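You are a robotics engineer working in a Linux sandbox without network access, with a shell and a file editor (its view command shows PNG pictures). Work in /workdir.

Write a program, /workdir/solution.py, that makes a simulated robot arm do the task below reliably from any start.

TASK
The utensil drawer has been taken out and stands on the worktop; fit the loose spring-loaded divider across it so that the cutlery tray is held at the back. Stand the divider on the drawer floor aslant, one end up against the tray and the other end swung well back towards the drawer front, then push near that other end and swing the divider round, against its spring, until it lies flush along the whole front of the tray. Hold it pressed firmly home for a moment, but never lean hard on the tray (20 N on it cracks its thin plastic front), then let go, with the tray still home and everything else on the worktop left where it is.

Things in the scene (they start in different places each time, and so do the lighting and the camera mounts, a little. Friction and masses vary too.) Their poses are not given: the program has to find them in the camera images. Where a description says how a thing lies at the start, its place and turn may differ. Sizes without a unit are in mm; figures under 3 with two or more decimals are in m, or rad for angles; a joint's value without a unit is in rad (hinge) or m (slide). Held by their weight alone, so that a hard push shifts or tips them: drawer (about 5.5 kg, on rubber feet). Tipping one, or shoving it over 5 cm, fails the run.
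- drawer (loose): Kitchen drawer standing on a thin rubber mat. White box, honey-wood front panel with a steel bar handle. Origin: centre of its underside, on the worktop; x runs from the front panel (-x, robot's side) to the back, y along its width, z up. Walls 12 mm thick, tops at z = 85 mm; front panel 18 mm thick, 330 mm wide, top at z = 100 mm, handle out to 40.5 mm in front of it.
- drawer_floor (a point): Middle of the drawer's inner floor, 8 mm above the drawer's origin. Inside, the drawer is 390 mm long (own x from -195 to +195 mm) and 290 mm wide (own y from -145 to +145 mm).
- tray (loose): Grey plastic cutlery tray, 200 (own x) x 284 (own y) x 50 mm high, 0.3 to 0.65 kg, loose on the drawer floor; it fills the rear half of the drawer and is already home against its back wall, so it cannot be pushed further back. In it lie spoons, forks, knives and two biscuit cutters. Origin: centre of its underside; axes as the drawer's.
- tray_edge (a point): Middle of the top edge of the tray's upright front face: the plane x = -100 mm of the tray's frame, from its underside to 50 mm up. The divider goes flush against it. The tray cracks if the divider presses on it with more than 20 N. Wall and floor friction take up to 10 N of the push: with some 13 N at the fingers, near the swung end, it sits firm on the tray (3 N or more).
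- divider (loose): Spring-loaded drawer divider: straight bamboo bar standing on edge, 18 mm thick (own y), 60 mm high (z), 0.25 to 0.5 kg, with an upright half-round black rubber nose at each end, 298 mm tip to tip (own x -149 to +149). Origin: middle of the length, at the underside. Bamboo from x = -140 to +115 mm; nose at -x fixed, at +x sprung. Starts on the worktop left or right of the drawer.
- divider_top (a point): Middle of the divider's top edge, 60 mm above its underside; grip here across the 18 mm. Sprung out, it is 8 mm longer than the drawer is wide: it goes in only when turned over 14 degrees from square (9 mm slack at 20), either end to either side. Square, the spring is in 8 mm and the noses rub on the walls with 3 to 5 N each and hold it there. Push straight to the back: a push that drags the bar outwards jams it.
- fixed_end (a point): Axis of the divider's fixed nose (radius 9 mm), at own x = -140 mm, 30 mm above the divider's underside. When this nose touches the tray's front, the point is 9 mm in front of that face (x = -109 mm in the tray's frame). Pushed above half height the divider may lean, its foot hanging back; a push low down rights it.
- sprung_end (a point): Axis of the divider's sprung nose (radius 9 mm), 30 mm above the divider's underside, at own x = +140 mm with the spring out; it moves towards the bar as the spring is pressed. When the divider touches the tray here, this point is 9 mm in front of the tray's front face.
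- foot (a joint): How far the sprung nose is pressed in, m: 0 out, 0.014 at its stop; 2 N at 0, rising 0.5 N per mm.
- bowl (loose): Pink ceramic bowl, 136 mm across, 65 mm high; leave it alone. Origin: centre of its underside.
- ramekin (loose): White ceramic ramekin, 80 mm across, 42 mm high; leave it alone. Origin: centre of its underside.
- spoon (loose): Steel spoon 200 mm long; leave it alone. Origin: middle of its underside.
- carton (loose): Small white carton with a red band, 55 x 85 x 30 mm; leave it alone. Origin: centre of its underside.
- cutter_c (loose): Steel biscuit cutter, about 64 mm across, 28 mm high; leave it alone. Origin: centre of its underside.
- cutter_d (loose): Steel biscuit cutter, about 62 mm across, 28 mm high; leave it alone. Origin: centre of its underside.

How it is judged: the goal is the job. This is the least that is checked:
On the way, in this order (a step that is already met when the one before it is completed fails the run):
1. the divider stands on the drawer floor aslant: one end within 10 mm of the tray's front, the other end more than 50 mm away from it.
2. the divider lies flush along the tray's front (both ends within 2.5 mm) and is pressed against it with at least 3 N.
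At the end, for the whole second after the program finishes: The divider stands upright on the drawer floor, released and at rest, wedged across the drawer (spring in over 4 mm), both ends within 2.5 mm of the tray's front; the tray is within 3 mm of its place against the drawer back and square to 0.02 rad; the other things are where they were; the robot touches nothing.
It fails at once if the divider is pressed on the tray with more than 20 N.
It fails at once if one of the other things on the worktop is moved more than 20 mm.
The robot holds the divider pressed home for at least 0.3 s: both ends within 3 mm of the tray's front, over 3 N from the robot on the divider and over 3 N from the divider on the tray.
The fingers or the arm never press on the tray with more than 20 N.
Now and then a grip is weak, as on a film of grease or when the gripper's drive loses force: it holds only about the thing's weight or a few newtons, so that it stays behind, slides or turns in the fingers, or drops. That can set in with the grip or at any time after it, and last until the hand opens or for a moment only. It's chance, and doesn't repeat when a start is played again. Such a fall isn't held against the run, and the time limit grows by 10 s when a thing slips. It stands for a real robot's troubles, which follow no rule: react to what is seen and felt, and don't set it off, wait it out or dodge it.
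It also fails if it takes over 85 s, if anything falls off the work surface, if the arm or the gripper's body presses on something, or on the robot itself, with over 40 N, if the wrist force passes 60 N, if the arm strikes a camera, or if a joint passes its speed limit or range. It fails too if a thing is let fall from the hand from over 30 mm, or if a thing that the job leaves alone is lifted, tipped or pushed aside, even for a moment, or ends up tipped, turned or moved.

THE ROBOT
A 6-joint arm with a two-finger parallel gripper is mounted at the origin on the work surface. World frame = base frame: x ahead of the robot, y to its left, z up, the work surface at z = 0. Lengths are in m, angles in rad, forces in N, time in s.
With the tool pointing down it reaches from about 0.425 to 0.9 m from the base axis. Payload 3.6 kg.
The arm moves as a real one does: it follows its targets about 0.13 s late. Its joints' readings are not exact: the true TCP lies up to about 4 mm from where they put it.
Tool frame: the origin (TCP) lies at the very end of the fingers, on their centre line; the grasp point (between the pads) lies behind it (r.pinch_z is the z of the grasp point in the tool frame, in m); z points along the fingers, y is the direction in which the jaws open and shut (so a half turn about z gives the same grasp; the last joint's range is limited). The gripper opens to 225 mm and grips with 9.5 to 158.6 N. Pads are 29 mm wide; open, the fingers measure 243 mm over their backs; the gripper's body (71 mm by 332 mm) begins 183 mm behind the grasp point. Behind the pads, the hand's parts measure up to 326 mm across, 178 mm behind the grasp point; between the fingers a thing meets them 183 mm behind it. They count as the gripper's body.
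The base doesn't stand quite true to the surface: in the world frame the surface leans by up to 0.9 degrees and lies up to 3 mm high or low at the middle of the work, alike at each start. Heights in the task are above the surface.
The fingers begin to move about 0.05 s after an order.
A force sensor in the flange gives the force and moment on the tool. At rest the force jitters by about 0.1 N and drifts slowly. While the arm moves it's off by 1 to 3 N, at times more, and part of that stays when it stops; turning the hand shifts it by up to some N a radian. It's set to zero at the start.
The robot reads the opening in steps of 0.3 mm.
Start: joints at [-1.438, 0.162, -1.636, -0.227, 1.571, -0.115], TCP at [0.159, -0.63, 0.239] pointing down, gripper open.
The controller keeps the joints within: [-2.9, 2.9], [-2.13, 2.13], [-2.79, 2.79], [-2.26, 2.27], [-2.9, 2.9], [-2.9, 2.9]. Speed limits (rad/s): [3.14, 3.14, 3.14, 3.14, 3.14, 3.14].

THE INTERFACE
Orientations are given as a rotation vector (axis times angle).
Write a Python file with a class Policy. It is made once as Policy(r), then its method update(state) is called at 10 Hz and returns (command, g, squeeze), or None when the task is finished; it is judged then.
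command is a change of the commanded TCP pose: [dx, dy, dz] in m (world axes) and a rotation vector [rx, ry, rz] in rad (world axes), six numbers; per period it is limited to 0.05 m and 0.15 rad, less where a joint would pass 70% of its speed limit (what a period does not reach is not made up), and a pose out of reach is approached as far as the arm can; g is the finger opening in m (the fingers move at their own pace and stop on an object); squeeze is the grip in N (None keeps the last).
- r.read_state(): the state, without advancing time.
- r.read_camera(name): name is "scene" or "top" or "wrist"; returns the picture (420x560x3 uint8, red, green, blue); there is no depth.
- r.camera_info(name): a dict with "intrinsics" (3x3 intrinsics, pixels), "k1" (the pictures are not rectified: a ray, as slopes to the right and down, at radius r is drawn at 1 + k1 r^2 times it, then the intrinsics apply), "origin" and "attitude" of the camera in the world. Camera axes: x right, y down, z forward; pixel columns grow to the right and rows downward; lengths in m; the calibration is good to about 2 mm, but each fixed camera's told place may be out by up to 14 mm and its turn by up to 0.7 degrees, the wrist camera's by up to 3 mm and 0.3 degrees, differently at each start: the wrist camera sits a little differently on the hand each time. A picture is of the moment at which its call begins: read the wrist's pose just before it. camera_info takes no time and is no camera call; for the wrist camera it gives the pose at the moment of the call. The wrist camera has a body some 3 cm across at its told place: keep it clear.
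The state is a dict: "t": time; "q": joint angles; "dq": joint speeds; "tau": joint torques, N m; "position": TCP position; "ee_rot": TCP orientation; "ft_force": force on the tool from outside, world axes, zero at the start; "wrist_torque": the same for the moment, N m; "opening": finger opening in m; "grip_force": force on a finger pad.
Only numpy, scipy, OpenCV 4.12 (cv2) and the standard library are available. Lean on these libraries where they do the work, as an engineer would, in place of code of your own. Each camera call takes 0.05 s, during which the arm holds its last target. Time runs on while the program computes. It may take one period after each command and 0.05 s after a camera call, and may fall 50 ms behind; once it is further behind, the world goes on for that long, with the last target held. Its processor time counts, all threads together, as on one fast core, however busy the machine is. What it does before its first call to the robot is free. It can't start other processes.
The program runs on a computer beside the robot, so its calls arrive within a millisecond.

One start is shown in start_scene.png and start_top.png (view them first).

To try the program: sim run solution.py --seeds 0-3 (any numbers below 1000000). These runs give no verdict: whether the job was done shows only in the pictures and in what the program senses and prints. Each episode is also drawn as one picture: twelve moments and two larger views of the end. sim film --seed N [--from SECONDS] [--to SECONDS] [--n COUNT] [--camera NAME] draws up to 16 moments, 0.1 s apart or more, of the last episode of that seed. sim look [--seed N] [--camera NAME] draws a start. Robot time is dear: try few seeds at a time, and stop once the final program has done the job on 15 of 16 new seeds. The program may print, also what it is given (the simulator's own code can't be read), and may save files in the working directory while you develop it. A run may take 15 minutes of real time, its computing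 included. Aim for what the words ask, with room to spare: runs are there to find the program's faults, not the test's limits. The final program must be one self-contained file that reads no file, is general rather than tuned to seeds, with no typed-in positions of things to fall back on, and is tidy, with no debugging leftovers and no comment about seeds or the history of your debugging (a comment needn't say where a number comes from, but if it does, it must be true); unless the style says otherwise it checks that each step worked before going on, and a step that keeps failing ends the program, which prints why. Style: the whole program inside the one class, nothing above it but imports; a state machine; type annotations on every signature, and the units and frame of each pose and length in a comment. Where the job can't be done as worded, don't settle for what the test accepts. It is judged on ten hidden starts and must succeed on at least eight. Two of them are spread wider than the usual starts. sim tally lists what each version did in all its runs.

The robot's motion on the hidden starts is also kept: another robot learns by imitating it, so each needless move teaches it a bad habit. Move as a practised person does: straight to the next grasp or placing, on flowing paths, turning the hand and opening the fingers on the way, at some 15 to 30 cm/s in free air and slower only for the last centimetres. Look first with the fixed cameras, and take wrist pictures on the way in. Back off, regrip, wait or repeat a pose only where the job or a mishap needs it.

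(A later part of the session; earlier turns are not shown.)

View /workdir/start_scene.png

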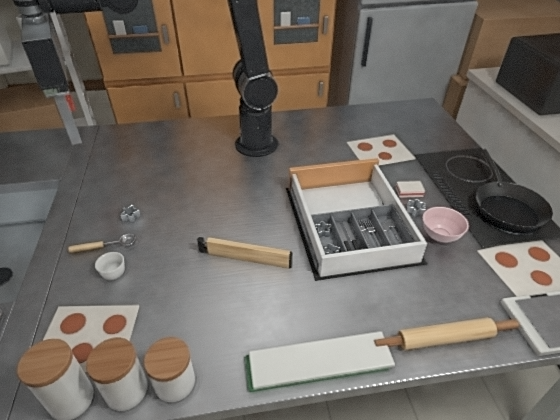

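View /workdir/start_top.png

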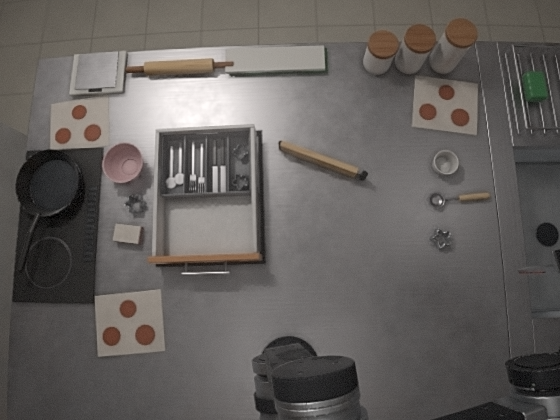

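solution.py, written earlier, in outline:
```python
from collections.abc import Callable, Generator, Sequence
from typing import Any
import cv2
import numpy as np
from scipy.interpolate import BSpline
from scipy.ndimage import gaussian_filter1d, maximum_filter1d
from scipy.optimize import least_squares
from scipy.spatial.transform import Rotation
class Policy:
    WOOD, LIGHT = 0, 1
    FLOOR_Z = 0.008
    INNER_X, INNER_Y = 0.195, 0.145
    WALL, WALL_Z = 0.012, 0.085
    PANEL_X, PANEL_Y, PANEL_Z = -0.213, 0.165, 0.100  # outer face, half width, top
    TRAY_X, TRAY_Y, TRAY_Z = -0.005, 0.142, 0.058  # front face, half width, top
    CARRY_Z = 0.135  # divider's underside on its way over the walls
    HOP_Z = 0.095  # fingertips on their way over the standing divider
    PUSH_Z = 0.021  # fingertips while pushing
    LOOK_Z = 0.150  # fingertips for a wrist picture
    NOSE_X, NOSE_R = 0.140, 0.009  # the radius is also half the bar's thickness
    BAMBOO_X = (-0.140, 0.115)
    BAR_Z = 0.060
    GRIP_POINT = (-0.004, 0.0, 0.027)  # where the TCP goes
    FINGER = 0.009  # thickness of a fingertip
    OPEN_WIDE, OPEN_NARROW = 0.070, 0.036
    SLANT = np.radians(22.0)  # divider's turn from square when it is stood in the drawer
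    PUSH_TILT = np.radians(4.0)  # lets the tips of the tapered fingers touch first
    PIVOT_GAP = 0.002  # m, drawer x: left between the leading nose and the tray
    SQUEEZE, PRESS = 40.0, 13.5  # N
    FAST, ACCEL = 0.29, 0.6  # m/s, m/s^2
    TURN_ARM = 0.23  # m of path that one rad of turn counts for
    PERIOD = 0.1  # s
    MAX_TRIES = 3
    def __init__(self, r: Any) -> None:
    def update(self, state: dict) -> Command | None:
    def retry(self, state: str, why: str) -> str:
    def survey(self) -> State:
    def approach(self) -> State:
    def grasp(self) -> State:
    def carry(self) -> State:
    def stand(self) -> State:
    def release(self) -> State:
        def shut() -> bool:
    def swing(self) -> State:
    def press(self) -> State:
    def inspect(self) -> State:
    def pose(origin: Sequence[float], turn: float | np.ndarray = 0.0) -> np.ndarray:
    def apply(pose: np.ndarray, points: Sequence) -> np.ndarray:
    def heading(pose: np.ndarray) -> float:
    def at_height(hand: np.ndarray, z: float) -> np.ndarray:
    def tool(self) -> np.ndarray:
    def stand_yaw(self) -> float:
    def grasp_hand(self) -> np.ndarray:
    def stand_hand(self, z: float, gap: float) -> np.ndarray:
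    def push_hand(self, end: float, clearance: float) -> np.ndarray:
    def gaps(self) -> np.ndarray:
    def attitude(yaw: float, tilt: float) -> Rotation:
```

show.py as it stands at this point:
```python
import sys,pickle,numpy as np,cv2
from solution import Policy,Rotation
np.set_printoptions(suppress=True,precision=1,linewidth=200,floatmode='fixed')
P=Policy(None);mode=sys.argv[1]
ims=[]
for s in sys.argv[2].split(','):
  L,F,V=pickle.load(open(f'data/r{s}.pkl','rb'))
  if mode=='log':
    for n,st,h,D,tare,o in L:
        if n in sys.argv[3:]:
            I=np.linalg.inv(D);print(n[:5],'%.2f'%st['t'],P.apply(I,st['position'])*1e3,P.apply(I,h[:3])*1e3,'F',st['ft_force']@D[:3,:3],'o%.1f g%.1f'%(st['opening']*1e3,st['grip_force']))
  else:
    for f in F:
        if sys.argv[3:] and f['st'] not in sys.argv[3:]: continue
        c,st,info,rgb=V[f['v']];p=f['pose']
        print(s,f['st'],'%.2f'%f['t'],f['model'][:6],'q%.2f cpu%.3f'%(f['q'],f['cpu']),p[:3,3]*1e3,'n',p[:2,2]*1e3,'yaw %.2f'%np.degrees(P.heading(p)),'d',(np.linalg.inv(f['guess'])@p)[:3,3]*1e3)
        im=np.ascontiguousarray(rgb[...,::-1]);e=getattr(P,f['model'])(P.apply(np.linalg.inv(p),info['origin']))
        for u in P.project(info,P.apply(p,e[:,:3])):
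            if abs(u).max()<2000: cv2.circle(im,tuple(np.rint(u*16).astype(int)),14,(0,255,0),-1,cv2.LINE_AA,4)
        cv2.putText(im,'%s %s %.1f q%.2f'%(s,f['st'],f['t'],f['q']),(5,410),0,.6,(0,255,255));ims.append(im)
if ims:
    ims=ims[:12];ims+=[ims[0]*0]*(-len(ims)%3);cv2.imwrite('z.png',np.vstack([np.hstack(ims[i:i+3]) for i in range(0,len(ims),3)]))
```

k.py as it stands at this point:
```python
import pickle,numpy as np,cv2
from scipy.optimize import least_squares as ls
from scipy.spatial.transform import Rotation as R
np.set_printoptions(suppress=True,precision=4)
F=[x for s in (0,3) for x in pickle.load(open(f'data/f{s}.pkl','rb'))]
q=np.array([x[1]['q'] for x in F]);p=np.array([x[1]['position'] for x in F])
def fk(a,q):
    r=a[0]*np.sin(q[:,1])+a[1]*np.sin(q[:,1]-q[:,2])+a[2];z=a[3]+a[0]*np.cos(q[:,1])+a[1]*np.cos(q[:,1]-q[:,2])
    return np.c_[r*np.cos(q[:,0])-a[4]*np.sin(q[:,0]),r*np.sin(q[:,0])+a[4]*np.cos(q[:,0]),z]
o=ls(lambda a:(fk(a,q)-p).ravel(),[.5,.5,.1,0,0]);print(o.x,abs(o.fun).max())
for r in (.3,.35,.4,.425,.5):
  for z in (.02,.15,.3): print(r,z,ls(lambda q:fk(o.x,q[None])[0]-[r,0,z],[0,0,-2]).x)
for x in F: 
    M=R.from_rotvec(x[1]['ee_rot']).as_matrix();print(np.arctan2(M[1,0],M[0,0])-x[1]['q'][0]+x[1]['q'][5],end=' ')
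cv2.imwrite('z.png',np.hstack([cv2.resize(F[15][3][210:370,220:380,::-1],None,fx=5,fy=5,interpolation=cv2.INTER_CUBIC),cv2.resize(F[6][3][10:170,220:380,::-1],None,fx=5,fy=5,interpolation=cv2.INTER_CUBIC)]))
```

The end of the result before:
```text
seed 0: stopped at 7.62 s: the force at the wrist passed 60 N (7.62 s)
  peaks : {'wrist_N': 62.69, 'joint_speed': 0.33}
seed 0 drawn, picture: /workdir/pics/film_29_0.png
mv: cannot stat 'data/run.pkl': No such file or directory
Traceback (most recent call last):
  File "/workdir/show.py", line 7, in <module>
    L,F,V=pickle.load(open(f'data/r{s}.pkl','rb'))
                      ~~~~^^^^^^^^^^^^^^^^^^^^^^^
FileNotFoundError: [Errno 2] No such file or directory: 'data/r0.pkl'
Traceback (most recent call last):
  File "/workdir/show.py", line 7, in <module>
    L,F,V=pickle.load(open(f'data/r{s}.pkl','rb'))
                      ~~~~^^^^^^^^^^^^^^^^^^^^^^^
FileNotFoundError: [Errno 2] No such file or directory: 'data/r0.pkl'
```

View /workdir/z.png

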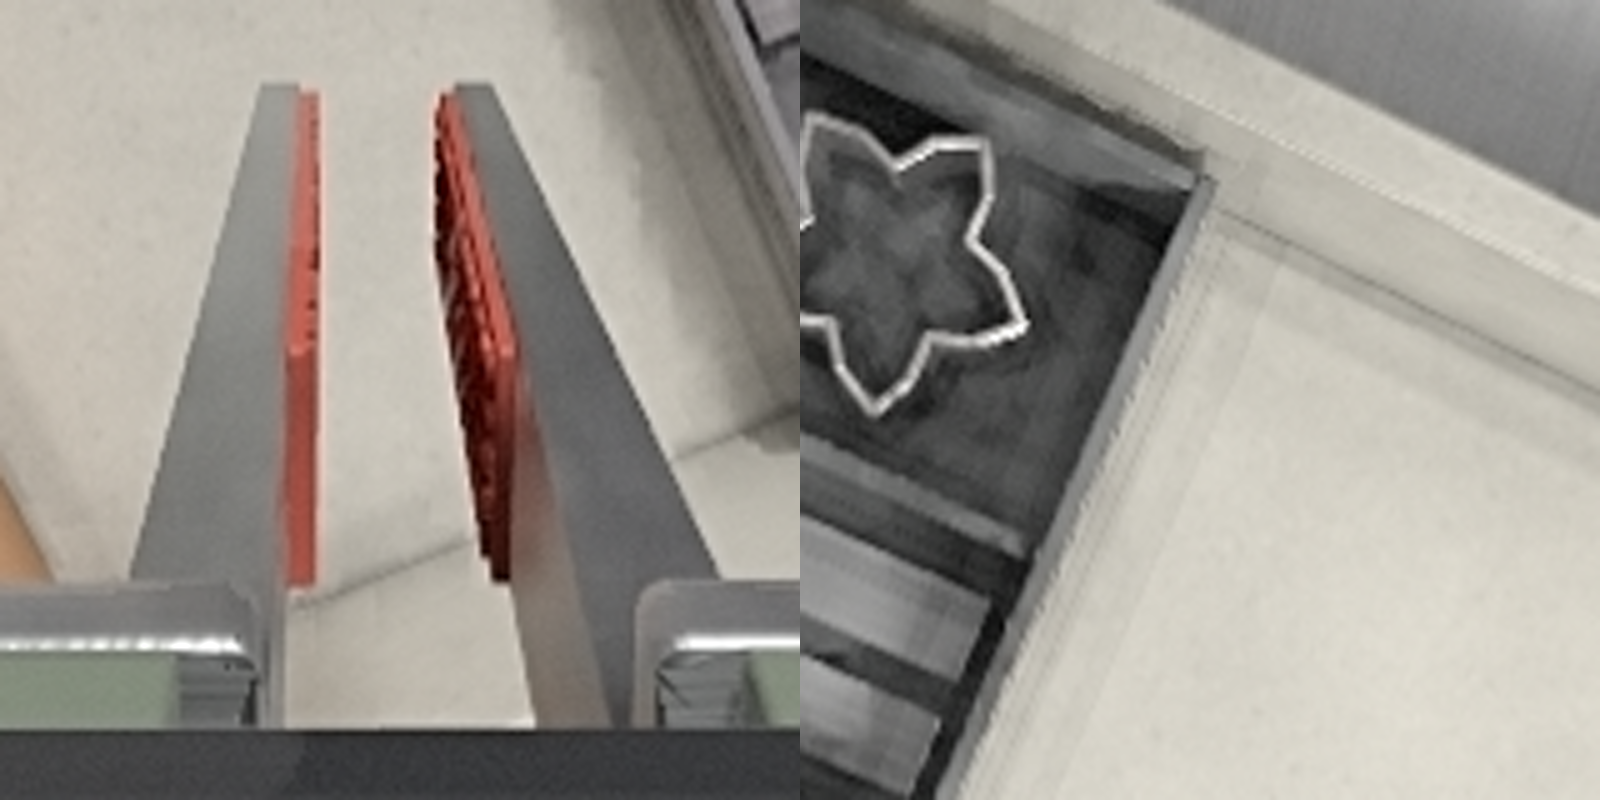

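```bash
cd /workdir; python3 - <<'E'
w=open('wrap.txt').read()
w=w.replace("if c is None or st['t']>80: _pk.dump((s.L,s.F,s.V),open('data/run.pkl','wb'))","with open('data/run.pkl','ab') as f: _pk.dump((s.L,s.F,s.V),f)\n        s.n+=len(s.V); s.L=[];s.F=[];s.V=[]").replace("v=len(s.V)-1","v=s.n+len(s.V)-1").replace("__init__(r); ","__init__(r); s.n=0; ")
open('wrap.txt','w').write(w)
w=open('show.py').read()
w=w.replace("  L,F,V=pickle.load(open(f'data/r{s}.pkl','rb'))","  L,F,V=load(s)").replace("import sys,","from ld import load\nimport sys,")
open('show.py','w').write(w)
E
cat > ld.py <<'E'
import pickle
def load(s):
    L,F,V=[],[],[];f=open(f'data/r{s}.pkl','rb')
    try:
        while 1: a,b,c=pickle.load(f);L+=a;F+=b;V+=c
    except Exception: return L,F,V
E
cat > off.py <<'E'
import pickle,numpy as np
exec(open('solution.py').read()+open('wrap.txt').read())
class Rb:
    def camera_info(s,n): return s.x[2]
    def read_camera(s,n): return s.x[3]
r=Rb();P=Policy(r)
for s in (0,3):
    F=pickle.load(open(f'data/f{s}.pkl','rb'));r.x=F[0];P.running=P.survey();list(P.running)
    r.x=F[2];P.measure_divider(P.look('wrist'),P.divider)
    for i in (4,5,6): r.x=F[i];P.fit(P.look('wrist'),P.drawer_edges,P.drawer,.024,.04,P.STANDING)
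pickle.dump((P.L,P.F,P.V),open('data/rx.pkl','wb'))
E
python3 off.py; python3 show.py fit x
```

View /workdir/pics/film_29_0.png

View /workdir/z.png

```text
Traceback (most recent call last):
  File "/workdir/off.py", line 8, in <module>
    F=pickle.load(open(f'data/f{s}.pkl','rb'));r.x=F[0];P.running=P.survey();list(P.running)
                                                                             ~~~~^^^^^^^^^^^
  File "<string>", line 120, in survey
  File "<string>", line 527, in fit
KeyError: 't'
Traceback (most recent call last):
  File "/workdir/show.py", line 8, in <module>
    L,F,V=load(s)
          ~~~~^^^
  File "/workdir/ld.py", line 3, in load
    L,F,V=[],[],[];f=open(f'data/r{s}.pkl','rb')
                     ~~~~^^^^^^^^^^^^^^^^^^^^^^^
FileNotFoundError: [Errno 2] No such file or directory: 'data/rx.pkl'
```

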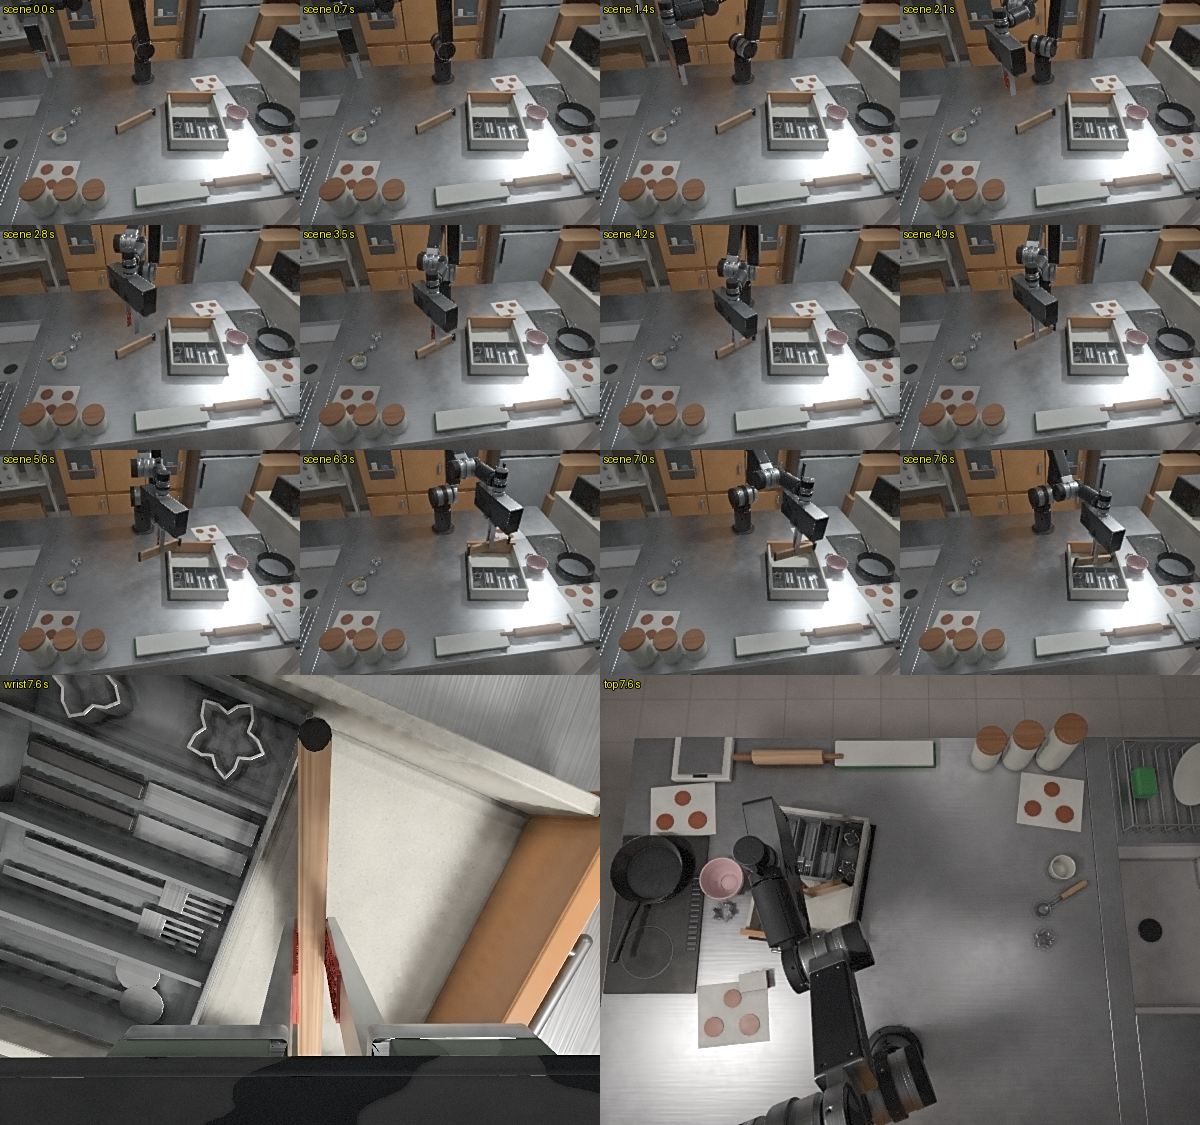

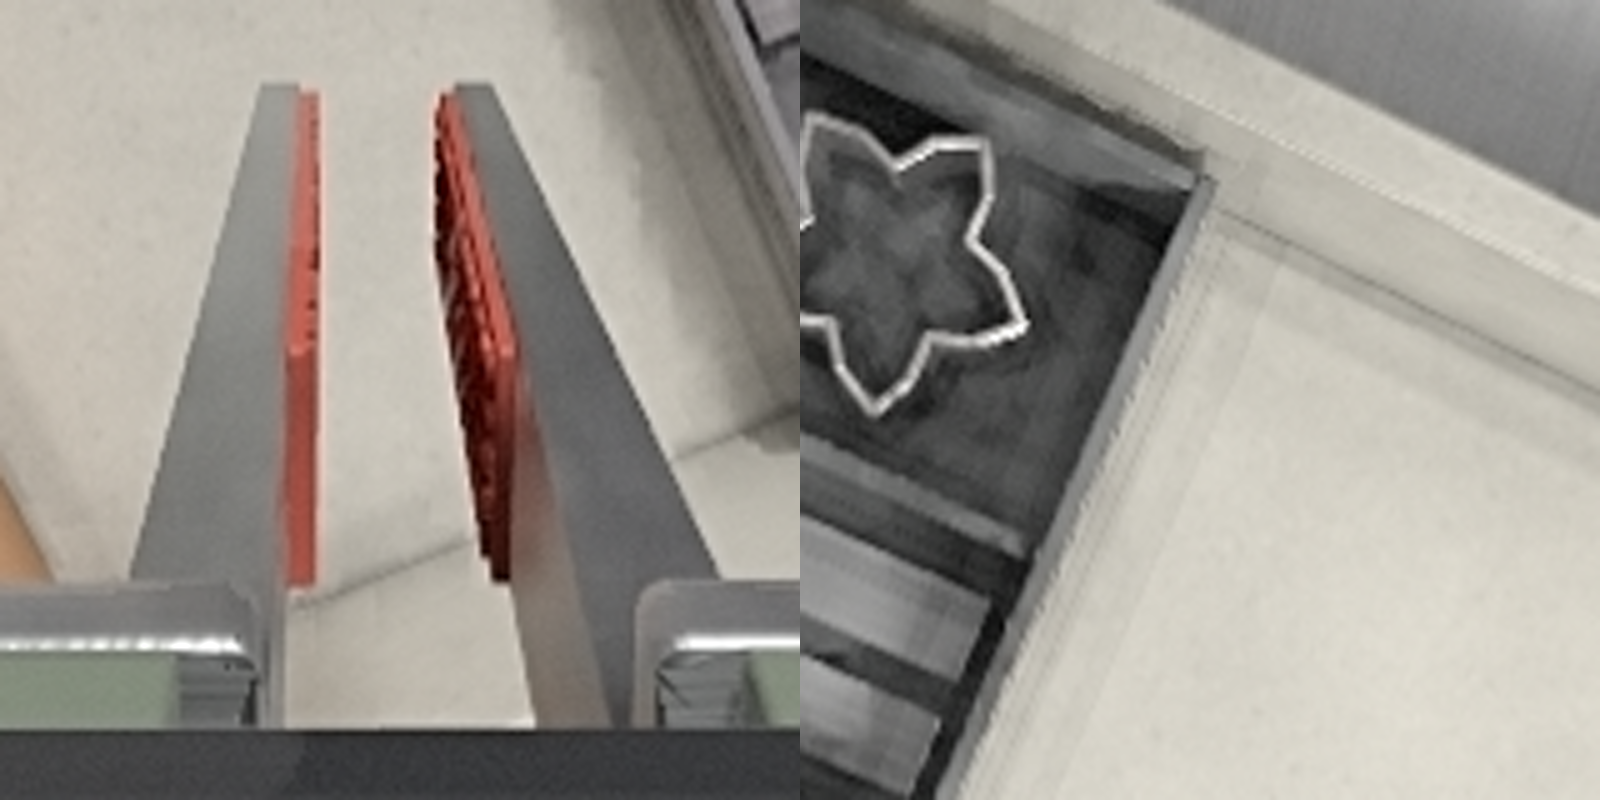

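```bash
cd /workdir; sed -i "s/^r=Rb();P=Policy(r)$/r=Rb();P=Policy(r);P.now={'t':0}/" off.py; python3 off.py && python3 show.py fit x
```

View /workdir/z.png

```text
x survey 0.00 drawer q0.72 cpu0.075 [567.1 262.2   0.1] n [-0.0  0.0] yaw -8.69 d [-1.7  5.4  0.1]
x survey 0.00 divide q0.79 cpu0.079 [508.4 -96.3  -1.1] n [-45.8 -23.9] yaw 117.49 d [ 2.9  4.3 -1.1]
x survey 0.00 divide q0.63 cpu0.066 [ 516.9 -113.1   -0.0] n [-48.3 -25.1] yaw -62.43 d [-9.1 -4.4 -0.0]
x survey 0.00 drawer q0.90 cpu0.062 [555.7 258.9   0.7] n [28.3 -4.8] yaw -8.82 d [-10.8  -5.0   0.6]
x survey 0.00 drawer q0.83 cpu0.062 [557.1 259.3   5.5] n [ 16.3 -11.8] yaw -8.94 d [-9.4 -4.4  5.5]
x survey 0.00 drawer q0.83 cpu0.049 [558.0 259.6   6.0] n [33.8 -5.2] yaw -8.95 d [-8.6 -3.9  5.9]
x survey 0.00 drawer q0.66 cpu0.062 [ 511.5 -205.5   -0.0] n [0.1 0.0] yaw 0.99 d [-3.2 -1.6 -0.0]
x survey 0.00 divide q0.75 cpu0.067 [571.5 173.6   4.9] n [  8.5 -10.6] yaw 38.77 d [-3.2  8.4  4.9]
x survey 0.00 divide q0.86 cpu0.080 [554.1 161.3 -10.2] n [-1.0 -0.8] yaw -141.26 d [ -0.5  -9.7 -10.2]
x survey 0.00 drawer q0.99 cpu0.051 [ 510.3 -194.2   -0.7] n [45.3 -1.0] yaw 0.81 d [-1.0 11.3 -0.7]
x survey 0.00 drawer q0.94 cpu0.061 [ 513.3 -194.9    5.4] n [43.1 -0.1] yaw 1.08 d [ 1.9 10.5  5.4]
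x survey 0.00 drawer q0.81 cpu0.050 [ 503.2 -194.4   -5.6] n [-39.4  27.9] yaw 0.54 d [-8.1 11.2 -5.6]
```

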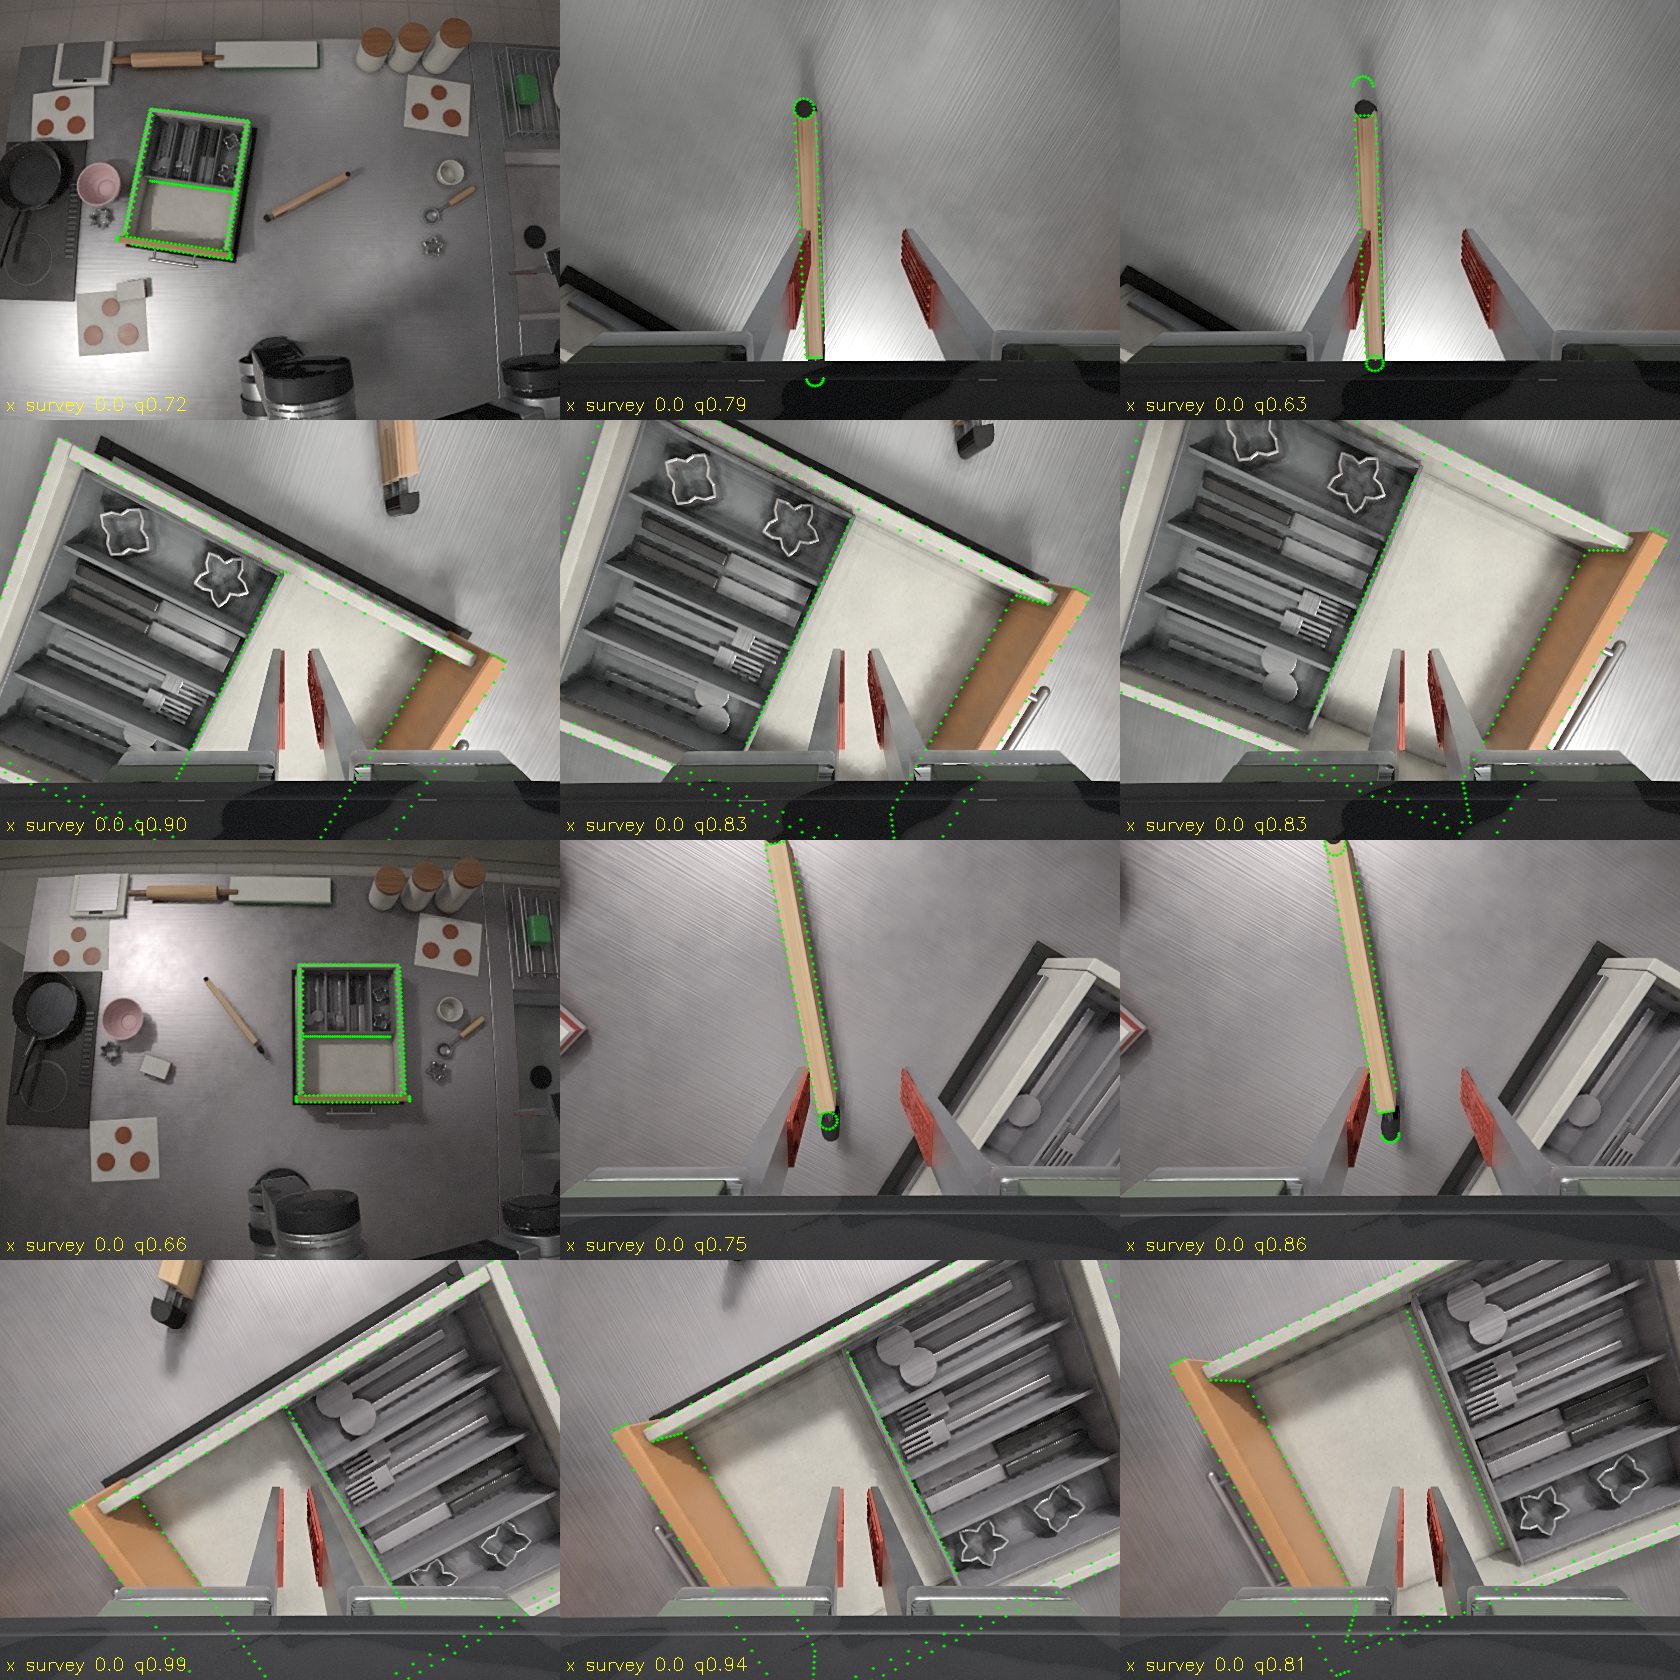

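```bash
cd /workdir; cat > off2.py <<'E'
import pickle,numpy as np,cv2
from solution import *
from scipy.signal import find_peaks
np.set_printoptions(suppress=True,precision=1,linewidth=200)
class Rb:
    def camera_info(s,n): return s.x[2]
    def read_camera(s,n): return s.x[3]
r=Rb();P=Policy(r)
E={'trayTop':([-5,-100,58],[-5,100,58],0,1),'trayBot':([-5,-100,8],[-5,100,8],0,1),'panOut':([-213,-150,100],[-213,150,100],0,0),'panOutL':([-213,-150,100],[-213,150,100],0,1),'panInTop':([-195,-150,100],[-195,150,100],0,1),'panBot':([-195,-140,8],[-195,140,8],0,0),'panBotL':([-195,-140,8],[-195,140,8],0,1),'back':([207,-140,85],[207,140,85],0,1),'L':([-190,157,85],[190,157,85],1,1),'R':([-190,-157,85],[190,-157,85],1,1)}
ims=[]
for s,D in ((0,P.pose([.559,.259,0],np.radians(-8.9))),(3,P.pose([.514,-.194,0],np.radians(1)))):
    F=pickle.load(open(f'data/f{s}.pkl','rb'))
    for i in (4,5,6):
        r.x=F[i];info,pic=P.look('wrist');print(s,i,'eye',P.apply(np.linalg.inv(D),info['origin'])*1e3)
        for n,(a,b,ax,ch) in E.items():
            o=np.arange(-16,16,.2);p=np.linspace(a,b,40)[:,None]+o[:,None]*np.eye(3)[ax]
            u=P.project(info,P.apply(D,p.reshape(-1,3)/1e3)).reshape(40,-1,2);ok=np.all((u>0)&(u<[559,325]),axis=(1,2))
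            if ok.sum()<4: continue
            g=gaussian_filter1d(cv2.remap(pic,u[ok].astype('f4'),None,1)[...,ch].mean(0),3,order=1)*5
            k,_=find_peaks(abs(g),4);print('   ',n,' '.join('%.1f(%d)'%(o[j],g[j]) for j in k))
    ims.append(cv2.resize(F[6][3][:340,:,::-1],None,fx=2.5,fy=2.5,interpolation=2))
cv2.imwrite('z.png',np.vstack(ims))
E
python3 off2.py
```

View /workdir/z.png

```text
0 4 eye [  -0.1 -168.8  433. ]
    trayTop -6.0(-17) -2.4(-33) 4.4(15) 15.2(4)
    trayBot -7.6(-15) -3.2(-29) 4.4(14)
    panOut -4.6(20) 12.0(-6)
    panOutL -4.4(-15) 9.6(-18) 12.4(-18)
    panInTop -8.4(-19) -5.6(-17)
    panBot -5.8(-5)
    panBotL -4.2(7)
    back -15.4(7) -13.4(-4) -4.0(-43)
    R -7.6(33) -0.0(29) 11.2(-33) 13.8(-4)
0 5 eye [ -14.  -117.9  434.5]
    trayTop -6.2(-16) -2.4(-45) 3.0(10) 14.4(7)
    trayBot -5.8(-20) -1.4(-41) 4.6(10)
    panOut -5.2(20) 11.6(-6)
    panOutL -15.2(-6) -10.0(35) -5.0(-13) 9.4(-19) 12.0(-17)
    panInTop -8.6(-19) -6.0(-17)
    panBot -6.0(-6)
    panBotL -5.0(7) -2.6(6)
    back -15.4(8) -13.4(-4) -3.6(-39)
    R -8.0(-43) -1.4(80) 10.4(-14) 14.8(-14)
0 6 eye [-23.2 -75.8 434.2]
    trayTop -13.4(-4) -6.8(-16) -2.4(-44) 2.2(9) 13.4(6)
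    trayBot -13.0(-4) -5.4(-17) -0.2(-40) 4.8(9)
    panOut -5.6(21) 11.4(-7)
    panOutL -14.6(-11) -11.4(42) -5.2(-6) 9.2(-19) 11.8(-16)
    panInTop -8.8(-19) -6.2(-16)
    panBot -6.4(-6)
    panBotL -5.2(8) -2.4(6)
    L -9.8(35) 1.8(-41)
    R -1.0(43) 8.0(4) 10.0(-16)
3 4 eye [  1.4 162.2 434.3]
    trayTop -11.2(-4) -6.0(21) -1.8(-20) 3.8(6)
    trayBot -7.8(20) -2.8(-20) 3.4(5)
    panOut -5.0(17)
    panOutL -4.8(14) 8.4(4) 12.2(-10)
    panInTop -9.6(4) -5.8(-10)
    panBot -6.6(-7)
    panBotL -5.4(14)
    back -15.4(4) -5.6(-41)
    L -12.4(42) -0.0(-31) 3.2(7) 5.4(-59) 14.8(51)
3 5 eye [-23.8 113.8 434.9]
    trayTop -13.0(-7) -9.8(-4) -5.6(18) -2.2(-31) 1.8(4)
    trayBot -12.0(-7) -8.4(-4) -5.6(11) -3.8(16) -0.0(-30) 4.8(5)
    panOut -4.8(18)
    panOutL -14.8(-9) -10.8(5) -4.6(17) 8.6(4) 12.4(-9)
    panInTop -5.6(-9)
    panBot -6.2(-8)
    panBotL -5.0(14)
    L -11.6(35) -2.8(5) -0.2(-84) 6.0(58)
3 6 eye [-46.2  75.2 435. ]
    trayTop -14.8(-11) -11.4(-4) -9.0(14) -5.2(19) -2.0(-38) 0.2(4) 2.6(6)
    trayBot -11.4(-10) -7.4(-5) -4.8(13) -0.4(19) 3.2(-37) 5.6(6) 8.8(6)
    panOut -4.4(18)
    panOutL -15.4(-4) -13.4(7) -4.2(19) 12.6(-8)
    panInTop -5.4(-8)
    panBot -5.8(-8)
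    panBotL -7.6(-4) -4.8(14) -1.8(6)
    L -11.0(36) -0.4(-23)
    R -0.6(45) 8.8(5) 11.2(-15)
```

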